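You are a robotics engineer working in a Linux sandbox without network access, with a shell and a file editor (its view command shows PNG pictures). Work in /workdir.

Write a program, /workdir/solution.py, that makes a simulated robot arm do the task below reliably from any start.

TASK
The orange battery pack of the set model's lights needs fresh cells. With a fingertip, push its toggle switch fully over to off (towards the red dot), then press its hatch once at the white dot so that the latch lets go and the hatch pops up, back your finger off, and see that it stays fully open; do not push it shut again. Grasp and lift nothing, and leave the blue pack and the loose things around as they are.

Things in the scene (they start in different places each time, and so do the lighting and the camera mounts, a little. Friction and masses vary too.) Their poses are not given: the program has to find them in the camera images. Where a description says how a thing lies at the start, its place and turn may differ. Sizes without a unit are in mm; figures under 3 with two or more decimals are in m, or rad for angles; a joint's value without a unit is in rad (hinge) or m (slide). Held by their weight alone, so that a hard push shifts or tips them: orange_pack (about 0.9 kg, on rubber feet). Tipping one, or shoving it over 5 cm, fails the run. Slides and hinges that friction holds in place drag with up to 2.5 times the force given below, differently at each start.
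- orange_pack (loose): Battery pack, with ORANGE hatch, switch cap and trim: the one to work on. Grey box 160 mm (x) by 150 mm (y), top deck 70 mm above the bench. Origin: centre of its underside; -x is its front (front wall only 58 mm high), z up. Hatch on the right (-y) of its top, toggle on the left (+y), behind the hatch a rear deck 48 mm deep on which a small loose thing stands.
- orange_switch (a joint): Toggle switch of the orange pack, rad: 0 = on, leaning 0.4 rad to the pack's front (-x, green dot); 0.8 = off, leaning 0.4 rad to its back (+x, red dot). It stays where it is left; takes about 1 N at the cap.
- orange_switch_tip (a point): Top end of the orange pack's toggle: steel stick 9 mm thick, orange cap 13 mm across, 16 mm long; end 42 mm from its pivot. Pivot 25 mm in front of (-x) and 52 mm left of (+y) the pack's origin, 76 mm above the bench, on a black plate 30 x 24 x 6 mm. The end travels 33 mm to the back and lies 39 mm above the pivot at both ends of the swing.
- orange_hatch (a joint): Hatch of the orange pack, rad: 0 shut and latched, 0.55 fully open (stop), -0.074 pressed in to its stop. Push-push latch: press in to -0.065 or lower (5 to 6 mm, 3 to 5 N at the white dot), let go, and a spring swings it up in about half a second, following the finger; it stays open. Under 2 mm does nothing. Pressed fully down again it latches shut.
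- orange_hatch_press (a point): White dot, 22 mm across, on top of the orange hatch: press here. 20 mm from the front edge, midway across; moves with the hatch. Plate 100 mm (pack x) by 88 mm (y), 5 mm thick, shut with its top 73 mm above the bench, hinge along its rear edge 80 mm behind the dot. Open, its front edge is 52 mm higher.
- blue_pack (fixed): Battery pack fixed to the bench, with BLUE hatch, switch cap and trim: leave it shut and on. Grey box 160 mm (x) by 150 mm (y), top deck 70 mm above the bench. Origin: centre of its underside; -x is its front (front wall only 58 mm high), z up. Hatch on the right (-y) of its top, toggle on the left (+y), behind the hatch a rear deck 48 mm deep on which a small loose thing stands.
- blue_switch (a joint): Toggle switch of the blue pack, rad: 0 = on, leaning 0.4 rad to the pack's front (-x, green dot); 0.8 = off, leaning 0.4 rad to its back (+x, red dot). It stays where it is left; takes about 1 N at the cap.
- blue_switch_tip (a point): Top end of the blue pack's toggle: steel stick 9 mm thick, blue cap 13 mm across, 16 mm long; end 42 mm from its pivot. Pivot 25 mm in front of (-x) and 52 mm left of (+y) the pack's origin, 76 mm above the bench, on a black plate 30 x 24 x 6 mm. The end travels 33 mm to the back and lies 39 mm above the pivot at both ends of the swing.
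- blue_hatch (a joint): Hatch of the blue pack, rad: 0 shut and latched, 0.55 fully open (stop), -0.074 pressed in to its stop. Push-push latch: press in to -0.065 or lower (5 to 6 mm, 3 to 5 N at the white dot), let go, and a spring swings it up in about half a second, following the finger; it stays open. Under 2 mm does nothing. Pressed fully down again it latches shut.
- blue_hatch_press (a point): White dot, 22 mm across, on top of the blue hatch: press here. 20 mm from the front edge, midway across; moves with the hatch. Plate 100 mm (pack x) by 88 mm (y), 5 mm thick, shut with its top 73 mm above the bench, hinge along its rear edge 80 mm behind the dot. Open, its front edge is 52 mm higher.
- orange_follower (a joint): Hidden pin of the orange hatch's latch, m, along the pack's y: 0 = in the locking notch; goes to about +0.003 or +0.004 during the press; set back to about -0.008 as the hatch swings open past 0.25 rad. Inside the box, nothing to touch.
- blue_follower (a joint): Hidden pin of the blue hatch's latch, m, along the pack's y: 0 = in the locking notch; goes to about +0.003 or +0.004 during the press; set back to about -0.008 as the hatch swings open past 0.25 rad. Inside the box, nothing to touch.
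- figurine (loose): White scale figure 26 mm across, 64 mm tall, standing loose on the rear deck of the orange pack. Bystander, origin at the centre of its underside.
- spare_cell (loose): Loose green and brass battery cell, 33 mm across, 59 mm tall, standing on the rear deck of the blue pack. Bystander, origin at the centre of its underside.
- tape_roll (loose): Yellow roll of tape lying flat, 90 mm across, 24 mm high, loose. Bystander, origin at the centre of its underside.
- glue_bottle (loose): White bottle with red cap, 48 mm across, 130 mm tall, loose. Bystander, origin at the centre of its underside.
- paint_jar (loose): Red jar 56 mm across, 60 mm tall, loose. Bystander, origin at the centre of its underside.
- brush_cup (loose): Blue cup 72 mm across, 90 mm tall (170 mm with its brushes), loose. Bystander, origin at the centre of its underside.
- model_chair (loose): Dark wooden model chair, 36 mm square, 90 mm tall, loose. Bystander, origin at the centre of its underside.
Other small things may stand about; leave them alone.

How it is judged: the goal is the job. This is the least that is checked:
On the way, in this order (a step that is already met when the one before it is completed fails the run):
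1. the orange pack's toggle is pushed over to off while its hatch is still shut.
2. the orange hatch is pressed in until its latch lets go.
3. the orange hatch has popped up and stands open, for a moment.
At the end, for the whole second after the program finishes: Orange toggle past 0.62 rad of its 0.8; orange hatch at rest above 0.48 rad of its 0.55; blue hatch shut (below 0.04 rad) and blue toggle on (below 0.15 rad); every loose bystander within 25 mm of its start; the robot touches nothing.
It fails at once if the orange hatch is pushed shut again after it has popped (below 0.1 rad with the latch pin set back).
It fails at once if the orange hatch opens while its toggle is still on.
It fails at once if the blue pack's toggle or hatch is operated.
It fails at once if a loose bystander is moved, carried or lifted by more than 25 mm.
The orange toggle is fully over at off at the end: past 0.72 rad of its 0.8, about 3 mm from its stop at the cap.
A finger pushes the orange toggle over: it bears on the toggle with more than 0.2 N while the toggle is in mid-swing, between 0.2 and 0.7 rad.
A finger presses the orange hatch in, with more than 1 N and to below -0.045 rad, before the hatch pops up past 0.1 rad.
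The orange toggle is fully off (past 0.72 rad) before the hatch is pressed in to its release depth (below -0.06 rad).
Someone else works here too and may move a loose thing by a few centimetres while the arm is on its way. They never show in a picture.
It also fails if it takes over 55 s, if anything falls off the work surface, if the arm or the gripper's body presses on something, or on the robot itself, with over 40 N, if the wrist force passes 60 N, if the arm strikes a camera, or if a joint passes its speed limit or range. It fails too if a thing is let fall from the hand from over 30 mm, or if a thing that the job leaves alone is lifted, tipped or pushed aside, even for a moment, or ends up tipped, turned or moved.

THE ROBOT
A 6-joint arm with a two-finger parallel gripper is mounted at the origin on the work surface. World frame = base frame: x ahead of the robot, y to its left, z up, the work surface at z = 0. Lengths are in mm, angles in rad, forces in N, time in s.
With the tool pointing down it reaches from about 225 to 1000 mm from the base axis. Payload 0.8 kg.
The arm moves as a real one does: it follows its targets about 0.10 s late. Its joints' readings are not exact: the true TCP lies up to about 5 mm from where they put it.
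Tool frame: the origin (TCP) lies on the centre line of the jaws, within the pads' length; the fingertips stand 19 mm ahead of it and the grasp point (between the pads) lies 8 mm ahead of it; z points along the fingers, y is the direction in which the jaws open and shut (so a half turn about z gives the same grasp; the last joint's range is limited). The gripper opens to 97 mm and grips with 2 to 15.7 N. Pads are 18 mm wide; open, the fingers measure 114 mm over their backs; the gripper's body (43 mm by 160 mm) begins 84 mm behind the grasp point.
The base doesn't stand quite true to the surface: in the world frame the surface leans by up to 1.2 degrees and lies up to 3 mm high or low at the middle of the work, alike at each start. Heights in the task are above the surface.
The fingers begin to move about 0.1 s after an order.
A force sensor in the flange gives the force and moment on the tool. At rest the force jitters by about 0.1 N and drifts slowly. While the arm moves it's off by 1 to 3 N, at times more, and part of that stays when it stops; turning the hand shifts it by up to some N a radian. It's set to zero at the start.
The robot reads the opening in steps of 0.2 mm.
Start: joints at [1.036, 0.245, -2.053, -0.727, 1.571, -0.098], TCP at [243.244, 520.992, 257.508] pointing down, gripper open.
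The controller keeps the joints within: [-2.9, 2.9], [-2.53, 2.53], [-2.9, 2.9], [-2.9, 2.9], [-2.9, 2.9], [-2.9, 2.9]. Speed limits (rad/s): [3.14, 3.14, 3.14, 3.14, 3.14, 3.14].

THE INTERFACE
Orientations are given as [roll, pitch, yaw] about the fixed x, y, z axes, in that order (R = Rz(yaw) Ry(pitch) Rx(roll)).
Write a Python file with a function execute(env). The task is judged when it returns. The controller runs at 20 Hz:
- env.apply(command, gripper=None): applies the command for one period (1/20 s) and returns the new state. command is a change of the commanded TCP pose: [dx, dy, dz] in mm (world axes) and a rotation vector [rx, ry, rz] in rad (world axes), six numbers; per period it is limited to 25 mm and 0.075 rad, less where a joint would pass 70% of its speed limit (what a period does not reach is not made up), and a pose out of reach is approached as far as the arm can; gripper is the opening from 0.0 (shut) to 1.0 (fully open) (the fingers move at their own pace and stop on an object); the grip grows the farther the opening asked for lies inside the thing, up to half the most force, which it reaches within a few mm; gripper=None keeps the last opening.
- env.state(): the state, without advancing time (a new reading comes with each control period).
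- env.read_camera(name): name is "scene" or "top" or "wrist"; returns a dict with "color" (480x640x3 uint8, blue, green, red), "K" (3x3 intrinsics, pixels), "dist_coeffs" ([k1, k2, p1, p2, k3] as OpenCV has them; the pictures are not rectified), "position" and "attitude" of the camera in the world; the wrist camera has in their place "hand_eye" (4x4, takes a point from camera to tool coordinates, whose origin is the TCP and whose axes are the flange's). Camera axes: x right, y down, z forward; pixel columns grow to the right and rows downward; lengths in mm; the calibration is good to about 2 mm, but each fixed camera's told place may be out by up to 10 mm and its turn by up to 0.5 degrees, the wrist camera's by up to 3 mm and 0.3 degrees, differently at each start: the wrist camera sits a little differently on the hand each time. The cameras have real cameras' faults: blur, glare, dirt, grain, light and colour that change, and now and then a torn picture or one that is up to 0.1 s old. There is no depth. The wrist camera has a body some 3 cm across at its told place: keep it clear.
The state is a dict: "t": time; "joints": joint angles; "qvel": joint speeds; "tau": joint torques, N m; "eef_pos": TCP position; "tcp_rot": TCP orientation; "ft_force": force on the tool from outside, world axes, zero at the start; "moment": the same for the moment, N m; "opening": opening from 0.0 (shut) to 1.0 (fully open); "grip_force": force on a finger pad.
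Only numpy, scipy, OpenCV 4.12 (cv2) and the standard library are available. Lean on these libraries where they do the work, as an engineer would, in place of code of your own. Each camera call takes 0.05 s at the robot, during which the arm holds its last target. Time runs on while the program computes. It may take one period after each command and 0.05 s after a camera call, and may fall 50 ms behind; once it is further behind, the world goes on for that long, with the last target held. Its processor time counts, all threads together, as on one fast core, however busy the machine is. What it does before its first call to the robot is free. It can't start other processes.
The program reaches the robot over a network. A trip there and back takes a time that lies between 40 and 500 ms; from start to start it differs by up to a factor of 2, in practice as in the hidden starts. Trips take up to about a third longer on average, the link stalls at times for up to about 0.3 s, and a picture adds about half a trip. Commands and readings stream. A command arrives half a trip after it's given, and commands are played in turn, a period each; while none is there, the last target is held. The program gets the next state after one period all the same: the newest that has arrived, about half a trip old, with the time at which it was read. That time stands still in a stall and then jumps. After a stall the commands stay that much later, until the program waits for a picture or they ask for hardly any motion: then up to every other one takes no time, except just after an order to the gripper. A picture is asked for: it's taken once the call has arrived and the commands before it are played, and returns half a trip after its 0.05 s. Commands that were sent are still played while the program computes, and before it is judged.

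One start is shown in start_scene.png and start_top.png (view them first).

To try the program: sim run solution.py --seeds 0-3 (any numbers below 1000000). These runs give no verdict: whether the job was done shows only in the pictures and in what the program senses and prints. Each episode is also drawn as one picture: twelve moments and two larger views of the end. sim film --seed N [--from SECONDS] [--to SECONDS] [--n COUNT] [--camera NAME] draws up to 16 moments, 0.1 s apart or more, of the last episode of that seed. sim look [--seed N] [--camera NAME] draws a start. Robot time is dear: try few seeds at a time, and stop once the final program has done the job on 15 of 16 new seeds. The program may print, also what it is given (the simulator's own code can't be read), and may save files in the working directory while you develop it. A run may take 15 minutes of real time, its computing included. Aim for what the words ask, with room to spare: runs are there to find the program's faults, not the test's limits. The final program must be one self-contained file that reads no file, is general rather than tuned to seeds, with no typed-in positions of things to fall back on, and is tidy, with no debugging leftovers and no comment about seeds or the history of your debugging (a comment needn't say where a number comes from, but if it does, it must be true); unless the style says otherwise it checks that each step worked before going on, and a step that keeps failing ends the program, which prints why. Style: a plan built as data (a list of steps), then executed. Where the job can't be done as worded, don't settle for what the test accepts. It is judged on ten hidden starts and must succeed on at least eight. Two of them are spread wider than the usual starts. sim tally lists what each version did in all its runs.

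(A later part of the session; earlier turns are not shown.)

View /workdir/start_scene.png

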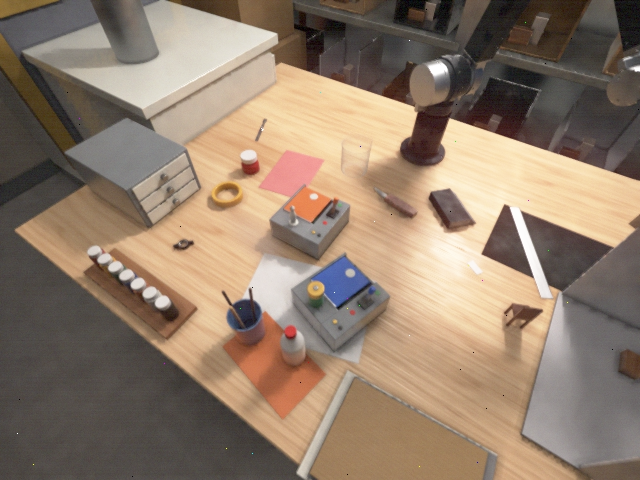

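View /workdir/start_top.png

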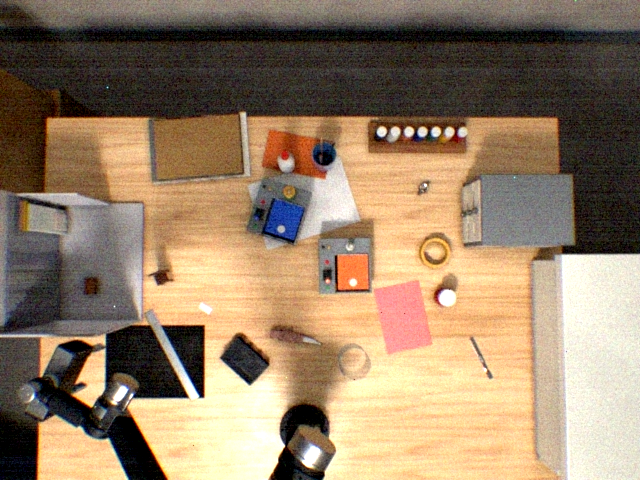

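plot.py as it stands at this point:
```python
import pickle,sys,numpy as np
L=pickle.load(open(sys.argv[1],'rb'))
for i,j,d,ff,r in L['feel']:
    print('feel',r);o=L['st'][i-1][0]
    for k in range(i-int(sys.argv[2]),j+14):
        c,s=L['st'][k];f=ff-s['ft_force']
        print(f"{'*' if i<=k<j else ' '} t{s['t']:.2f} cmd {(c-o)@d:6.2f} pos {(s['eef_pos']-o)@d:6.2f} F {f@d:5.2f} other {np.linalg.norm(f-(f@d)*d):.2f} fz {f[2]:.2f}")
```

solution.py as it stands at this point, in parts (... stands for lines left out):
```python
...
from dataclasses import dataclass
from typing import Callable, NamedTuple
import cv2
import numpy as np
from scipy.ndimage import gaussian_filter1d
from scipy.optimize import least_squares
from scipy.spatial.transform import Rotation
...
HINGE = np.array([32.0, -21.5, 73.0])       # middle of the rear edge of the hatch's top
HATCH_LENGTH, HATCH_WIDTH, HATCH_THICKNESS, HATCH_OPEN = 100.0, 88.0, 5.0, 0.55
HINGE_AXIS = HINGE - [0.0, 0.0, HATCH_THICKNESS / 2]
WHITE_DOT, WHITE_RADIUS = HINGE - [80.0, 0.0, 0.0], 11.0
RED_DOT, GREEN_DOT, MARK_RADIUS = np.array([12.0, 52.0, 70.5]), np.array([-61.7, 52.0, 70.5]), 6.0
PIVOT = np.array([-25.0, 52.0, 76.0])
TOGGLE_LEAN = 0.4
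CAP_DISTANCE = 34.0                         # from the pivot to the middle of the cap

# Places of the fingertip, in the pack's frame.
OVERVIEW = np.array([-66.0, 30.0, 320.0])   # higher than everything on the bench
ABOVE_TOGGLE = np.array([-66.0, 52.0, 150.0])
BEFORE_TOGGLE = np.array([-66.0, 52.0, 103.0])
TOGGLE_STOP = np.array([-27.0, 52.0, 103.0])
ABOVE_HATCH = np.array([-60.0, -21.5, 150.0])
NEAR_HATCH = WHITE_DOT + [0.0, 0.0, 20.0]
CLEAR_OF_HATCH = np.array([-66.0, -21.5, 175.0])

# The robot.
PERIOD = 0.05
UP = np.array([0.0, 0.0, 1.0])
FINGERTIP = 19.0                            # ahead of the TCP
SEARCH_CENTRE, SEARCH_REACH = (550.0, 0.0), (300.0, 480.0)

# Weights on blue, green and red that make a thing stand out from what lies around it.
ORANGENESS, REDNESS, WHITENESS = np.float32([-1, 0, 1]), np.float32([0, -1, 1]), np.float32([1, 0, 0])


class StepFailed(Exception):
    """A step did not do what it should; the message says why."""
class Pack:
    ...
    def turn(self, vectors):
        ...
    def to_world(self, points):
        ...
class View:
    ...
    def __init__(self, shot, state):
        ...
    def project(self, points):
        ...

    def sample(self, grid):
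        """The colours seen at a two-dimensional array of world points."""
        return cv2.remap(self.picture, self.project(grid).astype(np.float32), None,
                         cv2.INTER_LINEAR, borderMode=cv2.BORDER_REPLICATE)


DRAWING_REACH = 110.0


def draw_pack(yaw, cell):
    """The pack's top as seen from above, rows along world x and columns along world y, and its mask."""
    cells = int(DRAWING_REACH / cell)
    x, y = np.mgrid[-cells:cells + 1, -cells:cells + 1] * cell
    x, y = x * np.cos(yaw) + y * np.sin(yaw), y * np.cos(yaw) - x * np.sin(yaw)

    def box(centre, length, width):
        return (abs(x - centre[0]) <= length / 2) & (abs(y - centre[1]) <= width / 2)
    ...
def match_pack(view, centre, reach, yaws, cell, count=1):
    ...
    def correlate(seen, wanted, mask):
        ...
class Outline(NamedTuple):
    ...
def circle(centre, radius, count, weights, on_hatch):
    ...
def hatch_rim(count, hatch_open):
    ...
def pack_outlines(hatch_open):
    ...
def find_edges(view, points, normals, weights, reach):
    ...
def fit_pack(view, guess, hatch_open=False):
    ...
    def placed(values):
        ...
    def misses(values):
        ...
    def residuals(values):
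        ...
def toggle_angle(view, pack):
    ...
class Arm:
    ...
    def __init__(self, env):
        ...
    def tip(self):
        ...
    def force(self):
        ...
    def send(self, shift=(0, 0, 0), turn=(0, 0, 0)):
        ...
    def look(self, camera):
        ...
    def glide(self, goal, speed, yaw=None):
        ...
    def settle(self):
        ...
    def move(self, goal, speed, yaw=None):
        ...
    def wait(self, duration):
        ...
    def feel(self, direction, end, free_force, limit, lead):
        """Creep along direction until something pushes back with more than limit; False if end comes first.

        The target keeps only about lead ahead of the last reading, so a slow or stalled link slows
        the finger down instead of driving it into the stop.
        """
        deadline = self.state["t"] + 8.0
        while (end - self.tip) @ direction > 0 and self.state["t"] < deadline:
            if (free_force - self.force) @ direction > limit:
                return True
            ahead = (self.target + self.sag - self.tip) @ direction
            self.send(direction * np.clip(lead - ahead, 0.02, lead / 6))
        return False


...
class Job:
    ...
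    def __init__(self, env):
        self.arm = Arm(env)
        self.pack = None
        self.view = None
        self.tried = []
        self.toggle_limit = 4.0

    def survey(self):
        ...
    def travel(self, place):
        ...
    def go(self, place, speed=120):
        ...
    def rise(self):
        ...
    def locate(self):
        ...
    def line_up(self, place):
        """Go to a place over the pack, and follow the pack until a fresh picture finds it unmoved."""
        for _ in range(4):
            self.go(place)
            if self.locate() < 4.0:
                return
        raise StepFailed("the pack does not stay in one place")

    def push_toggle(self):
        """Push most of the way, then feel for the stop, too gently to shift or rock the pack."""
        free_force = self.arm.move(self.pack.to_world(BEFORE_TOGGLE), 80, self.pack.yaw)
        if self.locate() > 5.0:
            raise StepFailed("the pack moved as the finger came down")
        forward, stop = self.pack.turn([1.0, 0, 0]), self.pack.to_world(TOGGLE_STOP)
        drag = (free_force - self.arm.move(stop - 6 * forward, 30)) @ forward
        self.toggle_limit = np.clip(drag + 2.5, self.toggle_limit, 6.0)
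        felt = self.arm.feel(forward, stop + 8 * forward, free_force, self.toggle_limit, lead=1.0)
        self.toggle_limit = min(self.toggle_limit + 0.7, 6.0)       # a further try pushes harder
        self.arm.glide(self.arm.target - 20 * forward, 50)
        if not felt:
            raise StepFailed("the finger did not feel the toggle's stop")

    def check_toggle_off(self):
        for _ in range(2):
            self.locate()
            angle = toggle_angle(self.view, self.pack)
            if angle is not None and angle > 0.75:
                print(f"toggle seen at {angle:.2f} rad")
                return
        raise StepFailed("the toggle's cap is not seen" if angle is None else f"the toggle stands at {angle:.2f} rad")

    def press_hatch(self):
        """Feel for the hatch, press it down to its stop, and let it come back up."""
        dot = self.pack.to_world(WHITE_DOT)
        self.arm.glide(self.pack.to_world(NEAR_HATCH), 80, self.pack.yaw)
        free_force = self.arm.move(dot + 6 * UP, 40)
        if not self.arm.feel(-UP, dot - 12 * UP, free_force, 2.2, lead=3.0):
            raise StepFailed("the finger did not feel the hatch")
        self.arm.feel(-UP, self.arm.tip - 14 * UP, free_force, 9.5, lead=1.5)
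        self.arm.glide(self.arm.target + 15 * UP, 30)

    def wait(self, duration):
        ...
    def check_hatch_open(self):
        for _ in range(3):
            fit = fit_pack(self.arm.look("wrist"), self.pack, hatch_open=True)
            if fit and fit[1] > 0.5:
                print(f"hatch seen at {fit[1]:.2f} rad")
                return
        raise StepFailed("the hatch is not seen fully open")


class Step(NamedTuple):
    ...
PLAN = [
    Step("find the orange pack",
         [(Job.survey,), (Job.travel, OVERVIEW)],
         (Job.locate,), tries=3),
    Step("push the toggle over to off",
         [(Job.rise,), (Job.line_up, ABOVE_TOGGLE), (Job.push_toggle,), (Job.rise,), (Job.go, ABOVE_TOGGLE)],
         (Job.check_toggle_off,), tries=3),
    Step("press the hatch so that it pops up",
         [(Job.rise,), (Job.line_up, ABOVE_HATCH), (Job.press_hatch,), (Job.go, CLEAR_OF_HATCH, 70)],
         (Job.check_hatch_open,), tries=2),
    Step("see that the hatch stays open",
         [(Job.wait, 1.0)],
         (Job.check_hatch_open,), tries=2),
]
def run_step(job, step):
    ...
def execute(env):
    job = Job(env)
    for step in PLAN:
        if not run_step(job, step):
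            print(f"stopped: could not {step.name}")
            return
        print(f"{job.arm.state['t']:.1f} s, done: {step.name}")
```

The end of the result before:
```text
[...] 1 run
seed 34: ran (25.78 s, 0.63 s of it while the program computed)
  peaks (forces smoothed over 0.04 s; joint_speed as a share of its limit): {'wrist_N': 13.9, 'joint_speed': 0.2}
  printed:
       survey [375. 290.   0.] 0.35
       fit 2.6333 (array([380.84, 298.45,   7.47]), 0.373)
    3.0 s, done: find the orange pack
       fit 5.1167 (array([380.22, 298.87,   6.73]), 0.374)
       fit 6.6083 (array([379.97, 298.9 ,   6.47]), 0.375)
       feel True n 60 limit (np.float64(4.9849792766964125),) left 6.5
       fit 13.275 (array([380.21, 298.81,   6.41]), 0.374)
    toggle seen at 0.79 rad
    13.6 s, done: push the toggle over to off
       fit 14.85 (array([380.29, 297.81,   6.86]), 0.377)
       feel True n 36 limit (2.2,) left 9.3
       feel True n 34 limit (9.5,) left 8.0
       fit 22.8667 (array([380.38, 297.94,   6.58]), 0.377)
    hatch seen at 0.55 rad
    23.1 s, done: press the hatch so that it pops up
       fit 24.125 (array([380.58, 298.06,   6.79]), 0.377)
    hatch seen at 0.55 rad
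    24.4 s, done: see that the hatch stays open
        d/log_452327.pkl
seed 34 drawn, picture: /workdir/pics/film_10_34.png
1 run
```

```bash
cd /workdir; python3 plot.py d/log_465388.pkl 8 | head -42; python3 - <<'E'
import pickle,glob,cv2,numpy as np
r=[]
for f in ('465785','456802','454660','465388'):
    L=pickle.load(open(f'd/log_{f}.pkl','rb'));print(L['shots'][4][1]['hand_eye'].round(3)[:3].ravel())
    r.append(np.vstack([cv2.resize(L['shots'][k][1]['color'][80:330,270:520],None,fx=1.8,fy=1.8) for k in (4,5,7)]))
cv2.imwrite('m.png',np.hstack(r))
E
```

View /workdir/m.png

View /workdir/pics/film_10_34.png

```text
feel True
  t9.20 cmd   0.00 pos  -2.57 F  1.15 other 2.31 fz -2.14
  t9.25 cmd   0.00 pos  -1.31 F  1.19 other 1.66 fz -1.51
  t9.29 cmd   0.00 pos  -0.51 F  1.21 other 1.90 fz -1.79
  t9.35 cmd   0.00 pos   0.22 F  1.35 other 2.34 fz -2.23
  t9.39 cmd   0.00 pos   0.47 F  1.77 other 2.16 fz -2.00
  t9.44 cmd   0.00 pos   0.49 F  1.48 other 2.10 fz -1.94
  t9.47 cmd   0.00 pos   0.46 F  1.50 other 1.91 fz -1.87
  t9.53 cmd   0.00 pos   0.46 F  1.30 other 1.87 fz -1.69
* t9.59 cmd   0.17 pos   0.45 F  1.41 other 1.96 fz -1.69
* t9.62 cmd   0.33 pos   0.45 F  1.36 other 1.94 fz -1.79
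* t9.70 cmd   0.50 pos   0.45 F  1.33 other 1.91 fz -1.74
* t9.75 cmd   0.67 pos   0.42 F  1.49 other 1.80 fz -1.69
* t9.79 cmd   0.83 pos   0.40 F  1.67 other 1.73 fz -1.63
* t9.84 cmd   0.95 pos   0.37 F  1.44 other 1.40 fz -1.31
* t9.89 cmd   0.97 pos   0.31 F  0.99 other 1.23 fz -1.19
* t9.95 cmd   0.99 pos   0.29 F  1.57 other 1.53 fz -1.50
* t9.99 cmd   1.01 pos   0.51 F  0.99 other 1.28 fz -1.28
* t10.05 cmd   1.06 pos   0.79 F  1.99 other 2.37 fz -2.36
* t10.07 cmd   1.23 pos   0.85 F  2.28 other 2.82 fz -2.70
* t10.12 cmd   1.39 pos   0.89 F  2.49 other 3.21 fz -3.13
* t10.19 cmd   1.44 pos   0.91 F  3.14 other 3.03 fz -2.93
* t10.25 cmd   1.46 pos   0.94 F  2.99 other 3.14 fz -3.06
* t10.30 cmd   1.48 pos   0.98 F  3.67 other 2.70 fz -2.64
* t10.33 cmd   1.53 pos   1.02 F  3.82 other 2.80 fz -2.71
* t10.40 cmd   1.56 pos   1.06 F  3.93 other 2.50 fz -2.41
* t10.45 cmd   1.60 pos   1.08 F  4.29 other 2.28 fz -2.15
  t10.50 cmd   0.84 pos   1.12 F  4.33 other 3.23 fz -3.22
  t10.54 cmd  -1.32 pos   1.20 F  5.34 other 3.95 fz -3.83
  t10.59 cmd  -4.57 pos   1.29 F  6.16 other 4.72 fz -4.64
  t10.65 cmd  -8.40 pos   1.32 F  6.14 other 4.98 fz -4.94
  t10.68 cmd -12.22 pos   1.31 F  5.85 other 4.96 fz -4.90
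  t10.73 cmd -15.47 pos   1.31 F  5.94 other 5.00 fz -4.96
  t10.80 cmd -17.63 pos   1.02 F  2.09 other 5.66 fz -5.56
  t10.85 cmd -18.40 pos  -1.11 F -1.10 other 0.08 fz 0.06
  t10.90 cmd -18.40 pos  -5.45 F -0.78 other 0.87 fz 0.72
  t10.95 cmd -18.40 pos -10.15 F -0.51 other 1.16 fz 0.90
  t11.00 cmd -18.40 pos -13.92 F -0.15 other 1.55 fz 0.78
  t11.05 cmd -18.40 pos -16.20 F  0.60 other 0.96 fz 0.57
  t11.08 cmd -18.40 pos -16.97 F -0.10 other 1.02 fz 0.28
  t11.14 cmd -18.40 pos -17.00 F -0.91 other 0.48 fz -0.41
feel True
[ 0.00000e+00 -9.69000e-01 -2.47000e-01  6.64610e+01  1.00000e+00
 -0.00000e+00  1.00000e-03 -1.22810e+01 -1.00000e-03 -2.47000e-01
  9.69000e-01 -1.33923e+02]
[ 0.00000e+00 -9.69000e-01 -2.47000e-01  6.64590e+01  1.00000e+00
 -0.00000e+00  1.00000e-03 -1.22800e+01 -1.00000e-03 -2.47000e-01
  9.69000e-01 -1.33927e+02]
[ 0.00000e+00 -9.69000e-01 -2.47000e-01  6.64590e+01  1.00000e+00
 -0.00000e+00  1.00000e-03 -1.22800e+01 -1.00000e-03 -2.47000e-01
  9.69000e-01 -1.33924e+02]
[ 0.00000e+00 -9.69000e-01 -2.47000e-01  6.64620e+01  1.00000e+00
 -0.00000e+00  1.00000e-03 -1.22800e+01 -1.00000e-03 -2.47000e-01
  9.69000e-01 -1.33924e+02]
```

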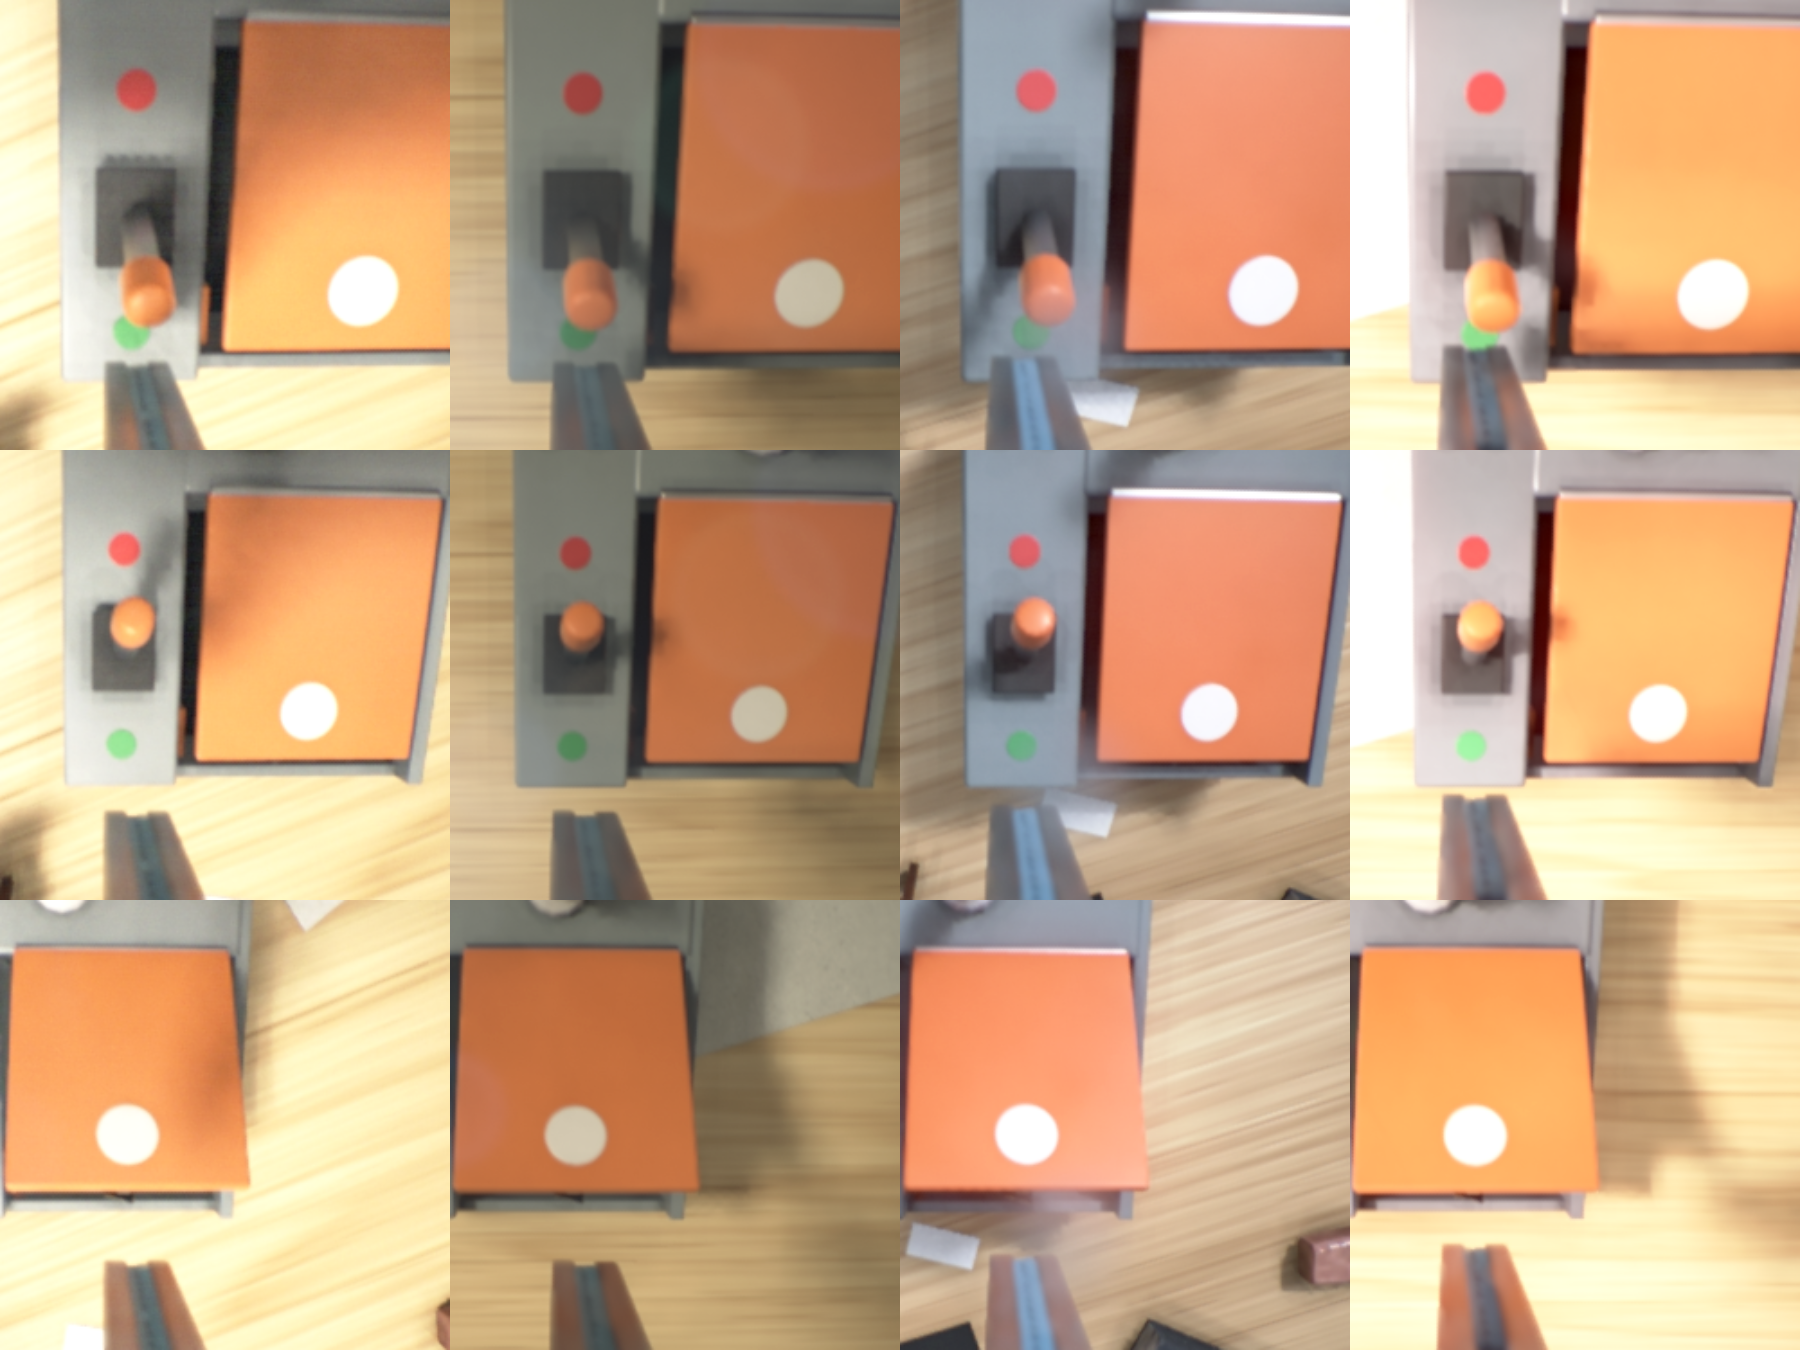

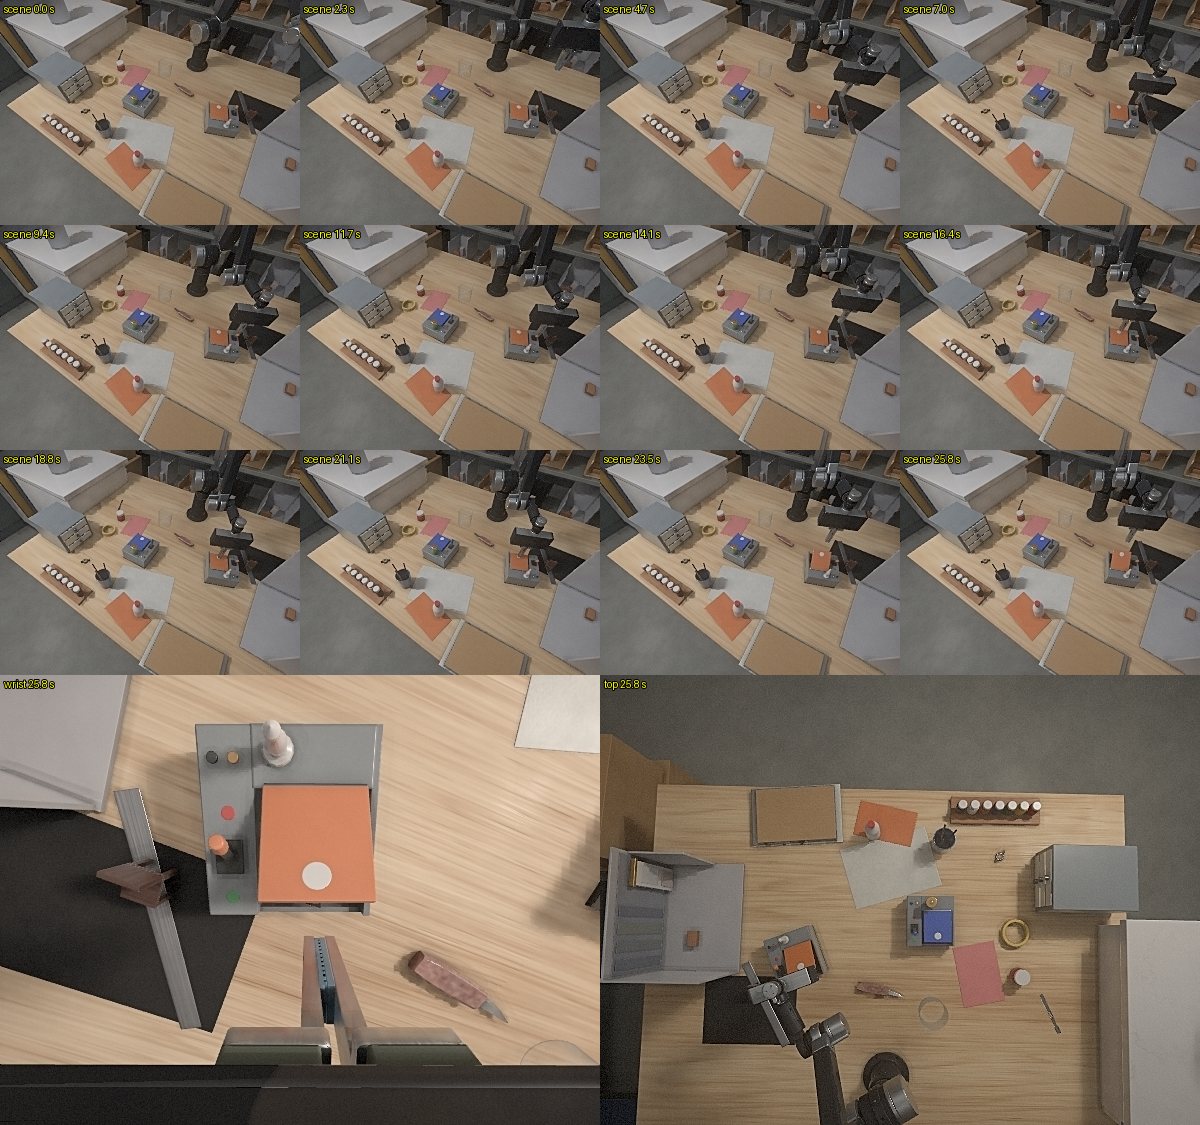

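```bash
cd /workdir; python3 - <<'E'
s=open('solution.py').read()
def R(a,b):
    global s
    assert s.count(a)==1,a
    s=s.replace(a,b)
R("TOGGLE_STOP = np.array([-27.0, 52.0, 103.0])","TOGGLE_STOP = np.array([-29.0, 52.0, 103.0])")
R("ABOVE_TOGGLE = np.array([-66.0","ABOVE_TOGGLE = np.array([-68.0");R("BEFORE_TOGGLE = np.array([-66.0","BEFORE_TOGGLE = np.array([-68.0")
R("stop - 6 * forward","stop - STOP_DOUBT * forward");R("stop + 8 * forward","stop + 1.5 * STOP_DOUBT * forward")
R("dot + 6 * UP","dot + STOP_DOUBT * UP");R("dot - 12 * UP, free_force, 2.2","dot - 12 * UP, free_force, HATCH_TOUCH_FORCE");R("free_force, 9.5,","free_force, HATCH_STOP_FORCE,")
R('self.state["t"] + 8.0','self.state["t"] + 12.0')
R("self.toggle_limit = 4.0","self.toggle_limit = TOGGLE_MIN_FORCE");R("self.toggle_limit, 6.0)","self.toggle_limit, TOGGLE_MAX_FORCE)");R("0.7, 6.0)       #","0.7, TOGGLE_MAX_FORCE)      #")
R("angle > 0.75","angle > TOGGLE_SEEN_OFF");R("fit[1] > 0.5:","fit[1] > HATCH_SEEN_OPEN:")
R("SEARCH_CENTRE, SEARCH_REACH = (550.0, 0.0), (300.0, 480.0)\n","""SEARCH_CENTRE, SEARCH_REACH = (550.0, 0.0), (300.0, 480.0)      # the part of the bench that is searched

# Touching and checking.
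STOP_DOUBT = 7.0                            # this near to where a stop or surface should be, go by feel
TOGGLE_MIN_FORCE, TOGGLE_MAX_FORCE = 4.0, 6.0
HATCH_TOUCH_FORCE, HATCH_STOP_FORCE = 2.2, 9.5
TOGGLE_SEEN_OFF, HATCH_SEEN_OPEN = 0.75, 0.5
""")
R('''            if self.locate() < 4.0:
                return
''','''            shift = self.locate()
            if shift < 4.0:
                return
            print(f"the pack is seen {shift:.0f} mm from where it was; following it")
''')
R('''            print(f"stopped: could not {step.name}")
''','''            job.rise()
            print(f"stopped: could not {step.name}")
''')
R("\n\nDRAWING_REACH = 110.0\n\n","\n")
R("CAP_DISTANCE = 34.0                         # from the pivot to the middle of the cap\n","CAP_DISTANCE = 34.0                         # from the pivot to the middle of the cap\nDRAWING_REACH = 110.0                       # holds the whole top, however it is turned\n")
open('solution.py','w').write(s)
E
sed -n 225,420p solution.py; sim run solution.py --seeds 100-103
```

```text
    return np.interp(cap["m10"] / cap["m00"], np.arange(lean.shape[1]), lean[0]) + TOGGLE_LEAN


# ---------------------------------------------------------------------------------------- moving

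class Arm:
    """Moves the tip of the shut fingers, which point straight down."""

    def __init__(self, env):
        self.env = env
        self.state = env.state()
        self.target = self.tip
        self.sag = np.zeros(3)      # from the target to the reading, when last at rest
        self.rotation = Rotation.from_euler("xyz", self.state["tcp_rot"])

    @property
    def tip(self):
        return np.asarray(self.state["eef_pos"]) - FINGERTIP * UP

    @property
    def force(self):
        return np.asarray(self.state["ft_force"])

    def send(self, shift=(0, 0, 0), turn=(0, 0, 0)):
        self.state = self.env.apply(np.r_[shift, turn].astype(float), 0.0)
        self.target = self.target + shift
        self.rotation = Rotation.from_rotvec(turn) * self.rotation

    def look(self, camera):
        shot = self.env.read_camera(camera)
        self.state = self.env.state()
        return View(shot, self.state)

    def glide(self, goal, speed, yaw=None):
        """Send a straight move with a smooth start and end, at the given mean speed."""
        shift, turn = goal - self.target, np.zeros(3)
        if yaw is not None:
            turn = (Rotation.from_euler("xyz", [np.pi, 0, yaw]) * self.rotation.inv()).as_rotvec()
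        duration = max(np.linalg.norm(shift) / speed, np.linalg.norm(turn) / 0.7, 0.3)
        for share in np.diff((1 - np.cos(np.linspace(0, np.pi, int(duration / PERIOD) + 2))) / 2):
            self.send(share * shift, share * turn)

    def settle(self):
        """Wait until the arm stands still at its target, and return the force it feels there."""
        forces = []
        for _ in range(50):
            self.send()
            still = abs(np.asarray(self.state["qvel"])).max() < 0.01 and np.linalg.norm(self.tip - self.target) < 2.5
            forces = forces + [self.force] if still else []
            if len(forces) == 3:
                self.sag = self.tip - self.target
                return np.mean(forces, axis=0)
        raise StepFailed(f"the arm stopped {np.linalg.norm(self.tip - self.target):.0f} mm from its target")

    def move(self, goal, speed, yaw=None):
        self.glide(goal, speed, yaw)
        return self.settle()

    def wait(self, duration):
        for _ in range(round(duration / PERIOD)):
            self.send()

    def feel(self, direction, end, free_force, limit, lead):
        """Creep along direction until something pushes back with more than limit; False if end comes first.

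        The target keeps only about lead ahead of the last reading, so a slow or stalled link slows
        the finger down instead of driving it into the stop.
        """
        deadline = self.state["t"] + 12.0
        while (end - self.tip) @ direction > 0 and self.state["t"] < deadline:
            if (free_force - self.force) @ direction > limit:
                return True
            ahead = (self.target + self.sag - self.tip) @ direction
            self.send(direction * np.clip(lead - ahead, 0.02, lead / 6))
        return False


# ---------------------------------------------------------------------------------------- the job

class Job:
    """What the robot knows about the pack, and the actions and checks that the plan is made of."""

    def __init__(self, env):
        self.arm = Arm(env)
        self.pack = None
        self.view = None
        self.tried = []
        self.toggle_limit = TOGGLE_MIN_FORCE

    def survey(self):
        """Take the best match in the fixed cameras, marking down places that have been tried before."""
        yaws = np.radians(np.arange(-100, 101, 10))
        matches = [match for camera in ("top", "scene")
                   for match in match_pack(self.arm.look(camera), SEARCH_CENTRE, SEARCH_REACH, yaws, 5.0, count=2)]
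        _, self.pack = max(matches, key=lambda match: match[0] - 0.2 * sum(
            np.linalg.norm(match[1].origin - place) < 60 for place in self.tried))
        self.tried.append(self.pack.origin)

    def travel(self, place):
        """Climb to the height of a place over the pack, then cross the bench to it."""
        goal = self.pack.to_world(place)
        self.arm.glide(np.r_[self.arm.target[:2], goal[2]], 150)
        self.arm.move(goal, 260, self.pack.yaw)

    def go(self, place, speed=120):
        self.arm.move(self.pack.to_world(place), speed, self.pack.yaw)

    def rise(self):
        """Lift the finger straight up, clear of the toggle and the open hatch."""
        climb = self.pack.to_world(ABOVE_TOGGLE)[2] - self.arm.target[2]
        if climb > 5:
            self.arm.glide(self.arm.target + climb * UP, 100)

    def locate(self):
        """Measure the pack, its hatch shut, with the wrist camera; returns how far it lies from where it was."""
        before = self.pack
        for _ in range(3):
            self.view = self.arm.look("wrist")
            yaws = before.yaw + np.radians(np.arange(-28, 29, 4))
            (_, guess), = match_pack(self.view, before.origin[:2], (80, 80), yaws, 2.5)
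            fit = fit_pack(self.view, guess) or fit_pack(self.view, before)
            if fit:
                self.pack = fit[0]
                return max(np.linalg.norm(self.pack.to_world(p) - before.to_world(p)) for p in (PIVOT, WHITE_DOT))
        raise StepFailed("the wrist camera does not see the orange pack with its hatch shut")

    def line_up(self, place):
        """Go to a place over the pack, and follow the pack until a fresh picture finds it unmoved."""
        for _ in range(4):
            self.go(place)
            shift = self.locate()
            if shift < 4.0:
                return
            print(f"the pack is seen {shift:.0f} mm from where it was; following it")
        raise StepFailed("the pack does not stay in one place")

    def push_toggle(self):
        """Push most of the way, then feel for the stop, too gently to shift or rock the pack."""
        free_force = self.arm.move(self.pack.to_world(BEFORE_TOGGLE), 80, self.pack.yaw)
        if self.locate() > 5.0:
            raise StepFailed("the pack moved as the finger came down")
        forward, stop = self.pack.turn([1.0, 0, 0]), self.pack.to_world(TOGGLE_STOP)
        drag = (free_force - self.arm.move(stop - STOP_DOUBT * forward, 30)) @ forward
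        self.toggle_limit = np.clip(drag + 2.5, self.toggle_limit, TOGGLE_MAX_FORCE)
        felt = self.arm.feel(forward, stop + 1.5 * STOP_DOUBT * forward, free_force, self.toggle_limit, lead=1.0)
        self.toggle_limit = min(self.toggle_limit + 0.7, TOGGLE_MAX_FORCE)      # a further try pushes harder
        self.arm.glide(self.arm.target - 20 * forward, 50)
        if not felt:
            raise StepFailed("the finger did not feel the toggle's stop")

    def check_toggle_off(self):
        for _ in range(2):
            self.locate()
            angle = toggle_angle(self.view, self.pack)
            if angle is not None and angle > TOGGLE_SEEN_OFF:
                print(f"toggle seen at {angle:.2f} rad")
                return
        raise StepFailed("the toggle's cap is not seen" if angle is None else f"the toggle stands at {angle:.2f} rad")

    def press_hatch(self):
        """Feel for the hatch, press it down to its stop, and let it come back up."""
        dot = self.pack.to_world(WHITE_DOT)
        self.arm.glide(self.pack.to_world(NEAR_HATCH), 80, self.pack.yaw)
        free_force = self.arm.move(dot + STOP_DOUBT * UP, 40)
        if not self.arm.feel(-UP, dot - 12 * UP, free_force, HATCH_TOUCH_FORCE, lead=3.0):
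            raise StepFailed("the finger did not feel the hatch")
        self.arm.feel(-UP, self.arm.tip - 14 * UP, free_force, HATCH_STOP_FORCE, lead=1.5)
        self.arm.glide(self.arm.target + 15 * UP, 30)

    def wait(self, duration):
        self.arm.wait(duration)

    def check_hatch_open(self):
        for _ in range(3):
            fit = fit_pack(self.arm.look("wrist"), self.pack, hatch_open=True)
            if fit and fit[1] > HATCH_SEEN_OPEN:
                print(f"hatch seen at {fit[1]:.2f} rad")
                return
        raise StepFailed("the hatch is not seen fully open")


class Step(NamedTuple):
    """Actions and a check, each a method of Job with its arguments; all are repeated if one fails."""
    name: str
    actions: list
    check: tuple
    tries: int


PLAN = [
    Step("find the orange pack",
         [(Job.survey,), (Job.travel, OVERVIEW)],
         (Job.locate,), tries=3),
    Step("push the toggle over to off",
         [(Job.rise,), (Job.line_up, ABOVE_TOGGLE), (Job.push_toggle,), (Job.rise,), (Job.go, ABOVE_TOGGLE)],
         (Job.check_toggle_off,), tries=3),
seed 100: ran (28.17 s, 0.61 s of it while the program computed)
  peaks (forces smoothed over 0.04 s; joint_speed as a share of its limit): {'wrist_N': 12.62, 'joint_speed': 0.22}
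  printed:
    3.9 s, done: find the orange pack
    toggle seen at 0.81 rad
    15.8 s, done: push the toggle over to off
    hatch seen at 0.55 rad
    25.5 s, done: press the hatch so that it pops up
    hatch seen at 0.55 rad
    26.8 s, done: see that the hatch stays open
seed 101: ran (27.47 s, 0.67 s of it while the program computed)
  peaks (forces smoothed over 0.04 s; joint_speed as a share of its limit): {'wrist_N': 12.2, 'joint_speed': 0.31}
  printed:
    4.6 s, done: find the orange pack
    toggle seen at 0.78 rad
    15.9 s, done: push the toggle over to off
    hatch seen at 0.54 rad
    24.9 s, done: press the hatch so that it pops up
    hatch seen at 0.54 rad
    26.1 s, done: see that the hatch stays open
seed 102: ran (25.98 s, 0.71 s of it while the program computed)
  peaks (forces smoothed over 0.04 s; joint_speed as a share of its limit): {'wrist_N': 11.2, 'joint_speed': 0.21}
  printed:
    3.7 s, done: find the orange pack
    toggle seen at 0.84 rad
    14.2 s, done: push the toggle over to off
    hatch seen at 0.55 rad
    23.3 s, done: press the hatch so that it pops up
    hatch seen at 0.55 rad
    24.6 s, done: see that the hatch stays open
seed 103: ran (28.08 s, 0.64 s of it while the program computed)
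  peaks (forces smoothed over 0.04 s; joint_speed as a share of its limit): {'wrist_N': 11.74, 'joint_speed': 0.37}
  printed:
    5.0 s, done: find the orange pack
    toggle seen at 0.79 rad
    15.8 s, done: push the toggle over to off
    hatch seen at 0.55 rad
    25.5 s, done: press the hatch so that it pops up
    hatch seen at 0.56 rad
    26.7 s, done: see that the hatch stays open
seed 100 drawn, picture: /workdir/pics/film_14_100.png
seed 101 drawn, picture: /workdir/pics/film_14_101.png
seed 102 drawn, picture: /workdir/pics/film_14_102.png
seed 103 drawn, picture: /workdir/pics/film_14_103.png
4 run
```

```bash
cd /workdir; sim run solution.py --seeds 104-109 | grep -v "done:"
```

```text
seed 104: ran (40.14 s, 0.97 s of it while the program computed)
  peaks (forces smoothed over 0.04 s; joint_speed as a share of its limit): {'wrist_N': 11.51, 'joint_speed': 0.19}
  printed:
    push the toggle over to off, try 1 of 3: the finger did not feel the toggle's stop
    the pack is seen 8 mm from where it was; following it
    toggle seen at 0.83 rad
    hatch seen at 0.55 rad
    hatch seen at 0.55 rad
seed 105: ran (24.27 s, 0.59 s of it while the program computed)
  peaks (forces smoothed over 0.04 s; joint_speed as a share of its limit): {'wrist_N': 14.37, 'joint_speed': 0.26}
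  printed:
    toggle seen at 0.81 rad
    hatch seen at 0.55 rad
    hatch seen at 0.55 rad
seed 106: ran (27.6 s, 0.59 s of it while the program computed)
  peaks (forces smoothed over 0.04 s; joint_speed as a share of its limit): {'wrist_N': 11.98, 'joint_speed': 0.32}
  printed:
    toggle seen at 0.81 rad
    hatch seen at 0.55 rad
    hatch seen at 0.55 rad
seed 107: ran (25.1 s, 0.57 s of it while the program computed)
  peaks (forces smoothed over 0.04 s; joint_speed as a share of its limit): {'wrist_N': 12.63, 'joint_speed': 0.25}
  printed:
    toggle seen at 0.79 rad
    hatch seen at 0.53 rad
    hatch seen at 0.53 rad
seed 108: ran (25.4 s, 0.58 s of it while the program computed)
  peaks (forces smoothed over 0.04 s; joint_speed as a share of its limit): {'wrist_N': 15.26, 'joint_speed': 0.26}
  printed:
    toggle seen at 0.82 rad
    hatch seen at 0.55 rad
    hatch seen at 0.55 rad
seed 109: ran (26.43 s, 0.57 s of it while the program computed)
  peaks (forces smoothed over 0.04 s; joint_speed as a share of its limit): {'wrist_N': 13.87, 'joint_speed': 0.31}
  printed:
    toggle seen at 0.78 rad
    hatch seen at 0.53 rad
    hatch seen at 0.54 rad
seed 104 drawn, picture: /workdir/pics/film_20_104.png
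seed 105 drawn, picture: /workdir/pics/film_20_105.png
seed 106 drawn, picture: /workdir/pics/film_20_106.png
seed 107 drawn, picture: /workdir/pics/film_20_107.png
seed 108 drawn, picture: /workdir/pics/film_20_108.png
seed 109 drawn, picture: /workdir/pics/film_20_109.png
6 run
```

```bash
cd /workdir; cat solution.py dev_tail.py > dev.py; sim run dev.py --seeds 104 | tee o.txt; python3 plot.py $(grep -o 'd/log_.*pkl' o.txt) 24 | awk '/feel/{n++} n<=2 && (NR%2==1||/feel/)'
```

```text
seed 104: ran (40.09 s, 1.01 s of it while the program computed)
  peaks (forces smoothed over 0.04 s; joint_speed as a share of its limit): {'wrist_N': 12.47, 'joint_speed': 0.19}
  printed:
       survey [540. 235.   0.] -0.17
       fit 3.3583 (array([555.06, 231.07,  10.72]), -0.216)
    3.6 s, done: find the orange pack
       fit 5.525 (array([554.2 , 230.85,   9.2 ]), -0.217)
       fit 6.9833 (array([553.99, 230.91,   8.96]), -0.217)
       feel False n 131 limit (np.float64(4.0),) left -0.1
    push the toggle over to off, try 1 of 3: the finger did not feel the toggle's stop
       fit 17.2667 (array([560.1 , 229.22,   9.39]), -0.25)
    the pack is seen 8 mm from where it was; following it
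       fit 18.5083 (array([560.21, 229.04,   9.01]), -0.25)
       fit 19.9167 (array([559.44, 228.53,   8.43]), -0.25)
       feel True n 77 limit (np.float64(4.7),) left 7.3
       fit 27.35 (array([559.89, 228.55,   8.58]), -0.254)
    toggle seen at 0.83 rad
    27.7 s, done: push the toggle over to off
       fit 28.875 (array([560.42, 228.34,  10.15]), -0.25)
       feel True n 36 limit (2.2,) left 8.1
       feel True n 41 limit (9.5,) left 8.3
       fit 37.1333 (array([560.8 , 228.23,  10.71]), -0.245)
    hatch seen at 0.55 rad
    37.4 s, done: press the hatch so that it pops up
       fit 38.4167 (array([560.81, 228.25,  10.78]), -0.245)
    hatch seen at 0.55 rad
    38.7 s, done: see that the hatch stays open
        d/log_477851.pkl
seed 104 drawn, picture: /workdir/pics/film_21_104.png
1 run
feel False
  t7.92 cmd -18.16 pos -31.96 F -0.51 other 0.60 fz 0.27
  t7.92 cmd -13.63 pos -31.96 F -0.51 other 0.60 fz 0.27
  t8.13 cmd  -9.29 pos -23.05 F -0.61 other 0.17 fz -0.13
  t8.23 cmd  -5.49 pos -21.26 F -0.16 other 0.22 fz -0.22
  t8.34 cmd  -2.52 pos -18.49 F  1.85 other 0.48 fz 0.03
  t8.41 cmd  -0.64 pos -15.66 F  2.66 other 2.04 fz -1.99
  t8.53 cmd   0.00 pos  -9.48 F  1.40 other 1.70 fz -1.65
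  t8.63 cmd   0.00 pos  -5.34 F  1.07 other 1.36 fz -1.35
  t8.73 cmd   0.00 pos  -2.32 F  1.15 other 0.72 fz -0.69
  t8.82 cmd   0.00 pos  -0.51 F  1.21 other 1.29 fz -1.29
  t8.93 cmd   0.00 pos   0.21 F  0.93 other 1.06 fz -1.05
  t9.04 cmd   0.00 pos   0.22 F  1.06 other 1.08 fz -1.02
* t9.13 cmd   0.33 pos   0.24 F  1.21 other 1.09 fz -1.08
* t9.24 cmd   0.67 pos   0.26 F  0.87 other 1.22 fz -1.21
* t9.34 cmd   1.00 pos   0.27 F  1.35 other 1.15 fz -1.13
* t9.44 cmd   1.06 pos   0.40 F  1.16 other 0.65 fz -0.60
* t9.53 cmd   1.28 pos   0.60 F  1.11 other 1.23 fz -0.93
* t9.63 cmd   1.53 pos   0.92 F  1.18 other 0.53 fz -0.30
* t9.72 cmd   1.81 pos   1.20 F  1.06 other 0.41 fz -0.30
* t9.84 cmd   2.14 pos   1.60 F  0.82 other 0.06 fz 0.05
* t9.94 cmd   2.47 pos   1.86 F  0.58 other 0.19 fz 0.06
* t10.04 cmd   2.76 pos   2.12 F  1.29 other 0.34 fz -0.13
* t10.12 cmd   2.98 pos   2.37 F  1.22 other 0.31 fz -0.31
* t10.23 cmd   3.32 pos   2.77 F  0.56 other 0.34 fz -0.07
* t10.32 cmd   3.65 pos   3.01 F  1.03 other 0.48 fz -0.23
* t10.43 cmd   3.91 pos   3.30 F  0.37 other 0.09 fz -0.07
* t10.53 cmd   4.21 pos   3.63 F  0.82 other 0.37 fz -0.09
* t10.64 cmd   4.55 pos   3.97 F  0.72 other 0.20 fz 0.07
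* t10.74 cmd   4.88 pos   4.26 F  0.60 other 0.30 fz -0.01
* t10.83 cmd   5.16 pos   4.54 F  0.61 other 0.46 fz 0.18
* t10.94 cmd   5.47 pos   4.89 F  0.74 other 0.46 fz -0.01
* t11.04 cmd   5.80 pos   5.20 F  0.96 other 0.70 fz 0.09
* t11.14 cmd   6.06 pos   5.45 F  1.23 other 0.75 fz 0.54
* t11.22 cmd   6.35 pos   5.70 F  0.90 other 0.87 fz 0.64
* t11.34 cmd   6.64 pos   6.08 F  0.72 other 0.49 fz 0.48
* t11.43 cmd   6.97 pos   6.33 F  1.28 other 0.78 fz 0.46
* t11.54 cmd   7.26 pos   6.61 F  1.14 other 0.85 fz 0.56
* t11.62 cmd   7.54 pos   6.87 F  1.33 other 0.95 fz 0.59
* t11.73 cmd   7.80 pos   7.20 F  1.17 other 1.01 fz 0.56
* t11.83 cmd   8.13 pos   7.48 F  1.49 other 1.15 fz 0.54
* t11.94 cmd   8.39 pos   7.77 F  1.46 other 1.28 fz 0.94
* t12.03 cmd   8.69 pos   8.03 F  2.22 other 0.79 fz 0.66
* t12.12 cmd   8.94 pos   8.29 F  1.35 other 0.90 fz 0.80
* t12.22 cmd   9.23 pos   8.57 F  1.46 other 1.33 fz 1.19
* t12.33 cmd   9.51 pos   8.89 F  1.01 other 0.86 fz 0.82
* t12.43 cmd   9.76 pos   9.16 F  0.96 other 1.03 fz 0.96
* t12.54 cmd  10.08 pos   9.47 F  1.03 other 0.82 fz 0.78
* t12.63 cmd  10.38 pos   9.75 F  1.43 other 0.47 fz 0.45
* t12.73 cmd  10.61 pos   9.89 F  1.80 other 0.74 fz 0.56
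* t12.84 cmd  10.74 pos  10.03 F  2.05 other 0.69 fz 0.09
* t12.94 cmd  10.88 pos  10.16 F  2.94 other 0.58 fz 0.19
* t13.03 cmd  11.00 pos  10.25 F  3.19 other 0.40 fz -0.35
* t13.13 cmd  11.07 pos  10.34 F  3.66 other 0.62 fz -0.14
* t13.24 cmd  11.19 pos  10.63 F  3.20 other 0.66 fz 0.49
* t13.34 cmd  11.52 pos  10.91 F  3.01 other 0.72 fz 0.63
* t13.43 cmd  11.76 pos  11.07 F  3.45 other 0.90 fz 0.70
* t13.52 cmd  11.96 pos  11.28 F  3.20 other 1.26 fz 1.22
* t13.64 cmd  12.22 pos  11.78 F  2.92 other 1.08 fz 0.98
* t13.74 cmd  12.56 pos  12.02 F  3.25 other 1.12 fz 1.11
* t13.83 cmd  12.88 pos  12.21 F  3.12 other 1.07 fz 1.02
* t13.93 cmd  13.14 pos  12.50 F  2.76 other 1.47 fz 1.34
* t14.03 cmd  13.41 pos  12.81 F  2.72 other 0.77 fz 0.66
* t14.13 cmd  13.69 pos  13.12 F  3.03 other 0.91 fz 0.53
* t14.22 cmd  14.03 pos  13.35 F  3.07 other 0.69 fz 0.28
* t14.34 cmd  14.25 pos  13.71 F  3.47 other 0.63 fz 0.54
* t14.44 cmd  14.58 pos  14.01 F  2.91 other 0.92 fz 0.90
* t14.52 cmd  14.90 pos  14.21 F  3.02 other 0.81 fz 0.79
* t14.63 cmd  15.16 pos  14.55 F  3.01 other 0.59 fz 0.54
* t14.72 cmd  15.49 pos  14.89 F  3.39 other 0.78 fz 0.78
* t14.83 cmd  15.81 pos  15.18 F  3.23 other 0.80 fz 0.80
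* t14.92 cmd  16.13 pos  15.43 F  3.26 other 0.71 fz 0.71
* t15.03 cmd  16.37 pos  15.82 F  3.50 other 0.68 fz 0.67
* t15.11 cmd  16.71 pos  16.06 F  3.14 other 0.61 fz 0.58
* t15.23 cmd  17.01 pos  16.40 F  3.08 other 0.91 fz 0.85
* t15.34 cmd  17.32 pos  16.73 F  3.11 other 0.53 fz 0.53
* t15.43 cmd  17.60 pos  17.04 F  3.08 other 0.99 fz 0.91
* t15.50 cmd  17.91 pos  17.27 F  2.77 other 0.72 fz 0.59
  t15.63 cmd  17.28 pos  17.67 F  3.07 other 0.80 fz 0.54
  t15.74 cmd  11.87 pos  17.98 F  3.41 other 0.44 fz 0.08
  t15.81 cmd   4.22 pos  18.08 F  3.07 other 0.42 fz 0.30
  t15.93 cmd  -1.19 pos  18.04 F  2.89 other 0.51 fz -0.09
  t16.04 cmd  -1.95 pos  12.86 F -0.13 other 0.80 fz 0.38
  t16.10 cmd  -1.95 pos   7.67 F  0.25 other 0.71 fz 0.68
  t16.24 cmd  -1.95 pos   0.65 F -0.61 other 0.63 fz 0.55
feel True
  t20.71 cmd -21.42 pos -30.65 F  0.10 other 0.50 fz -0.07
  t20.81 cmd -16.86 pos -29.46 F  0.39 other 1.19 fz 0.87
  t20.91 cmd -12.19 pos -25.32 F  1.24 other 0.12 fz 0.11
  t21.00 cmd  -7.84 pos -20.41 F -0.17 other 0.56 fz 0.41
  t21.10 cmd  -4.19 pos -15.37 F  0.32 other 1.04 fz -1.04
  t21.21 cmd  -1.55 pos -10.23 F  0.61 other 0.80 fz 0.50
  t21.24 cmd  -0.18 pos  -8.76 F  0.31 other 0.57 fz 0.35
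  t21.40 cmd   0.00 pos  -3.01 F  0.66 other 0.95 fz 0.02
  t21.51 cmd   0.00 pos  -1.27 F  0.76 other 0.72 fz 0.69
  t21.61 cmd   0.00 pos  -0.38 F  0.40 other 0.36 fz 0.31
  t21.68 cmd   0.00 pos   0.05 F  0.28 other 0.48 fz 0.36
  t21.81 cmd   0.00 pos   0.10 F  0.58 other 0.64 fz 0.14
* t21.91 cmd   0.33 pos   0.10 F  0.30 other 0.50 fz 0.37
* t22.00 cmd   0.67 pos   0.10 F  0.34 other 0.50 fz 0.31
* t22.10 cmd   0.98 pos   0.06 F  0.37 other 0.52 fz 0.49
* t22.20 cmd   1.08 pos   0.44 F  0.35 other 0.30 fz -0.29
* t22.30 cmd   1.41 pos   1.15 F  0.37 other 1.13 fz 0.04
* t22.40 cmd   1.74 pos   1.28 F  0.78 other 0.93 fz -0.26
* t22.51 cmd   2.08 pos   1.52 F  0.40 other 0.67 fz 0.08
* t22.61 cmd   2.41 pos   1.84 F  0.75 other 0.61 fz -0.09
* t22.70 cmd   2.74 pos   2.12 F  0.33 other 0.67 fz -0.16
* t22.80 cmd   3.08 pos   2.36 F  0.53 other 0.47 fz -0.09
* t22.90 cmd   3.39 pos   2.67 F  0.40 other 0.23 fz -0.22
* t23.00 cmd   3.72 pos   3.00 F  0.30 other 0.54 fz -0.29
* t23.09 cmd   4.05 pos   3.31 F  0.44 other 0.88 fz 0.26
* t23.20 cmd   4.36 pos   3.64 F  0.23 other 0.66 fz 0.01
* t23.31 cmd   4.70 pos   4.00 F  0.35 other 0.55 fz -0.16
* t23.41 cmd   5.03 pos   4.44 F  0.52 other 0.73 fz 0.21
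* t23.51 cmd   5.36 pos   4.79 F  0.58 other 0.57 fz 0.22
* t23.58 cmd   5.70 pos   5.04 F  1.08 other 0.90 fz 0.65
* t23.69 cmd   6.03 pos   5.37 F  0.26 other 0.95 fz 0.59
* t23.81 cmd   6.36 pos   5.74 F  0.25 other 0.40 fz 0.22
* t23.90 cmd   6.70 pos   5.96 F  0.52 other 0.14 fz -0.13
* t24.01 cmd   6.96 pos   6.31 F  0.19 other 0.29 fz 0.01
* t24.09 cmd   7.30 pos   6.59 F  0.45 other 0.33 fz 0.33
* t24.21 cmd   7.63 pos   7.02 F  0.35 other 0.04 fz 0.01
* t24.30 cmd   7.96 pos   7.35 F  0.48 other 0.24 fz -0.21
* t24.41 cmd   8.30 pos   7.69 F  0.10 other 0.30 fz -0.04
* t24.51 cmd   8.63 pos   8.02 F -0.12 other 0.43 fz -0.29
* t24.58 cmd   8.96 pos   8.27 F -0.22 other 0.60 fz -0.30
* t24.71 cmd   9.29 pos   8.69 F -0.28 other 0.32 fz 0.12
* t24.77 cmd   9.62 pos   8.86 F -0.06 other 0.31 fz 0.25
* t24.89 cmd   9.93 pos   9.20 F  0.59 other 0.27 fz 0.10
* t25.00 cmd  10.24 pos   9.43 F  0.92 other 0.77 fz 0.18
* t25.11 cmd  10.41 pos   9.62 F  1.66 other 0.25 fz -0.13
* t25.21 cmd  10.59 pos   9.79 F  2.43 other 0.56 fz -0.06
* t25.27 cmd  10.74 pos   9.86 F  2.91 other 0.65 fz -0.46
* t25.39 cmd  10.86 pos   9.99 F  3.93 other 0.90 fz -0.58
* t25.50 cmd  10.94 pos  10.10 F  4.06 other 0.89 fz -0.61
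* t25.60 cmd  11.03 pos  10.19 F  4.47 other 1.14 fz -0.86
  t25.71 cmd  10.48 pos  10.30 F  4.78 other 1.12 fz -0.77
  t25.81 cmd   6.09 pos  10.69 F  4.53 other 1.03 fz 0.62
  t25.90 cmd  -0.65 pos  10.84 F  3.82 other 0.76 fz 0.37
  t26.00 cmd  -6.57 pos  10.85 F  3.64 other 0.49 fz 0.21
  t26.10 cmd  -8.91 pos   9.19 F -0.37 other 0.59 fz -0.35
  t26.21 cmd  -8.91 pos   0.82 F  0.52 other 0.90 fz 0.79
  t26.31 cmd  -8.91 pos  -5.24 F  0.24 other 0.96 fz 0.80
```

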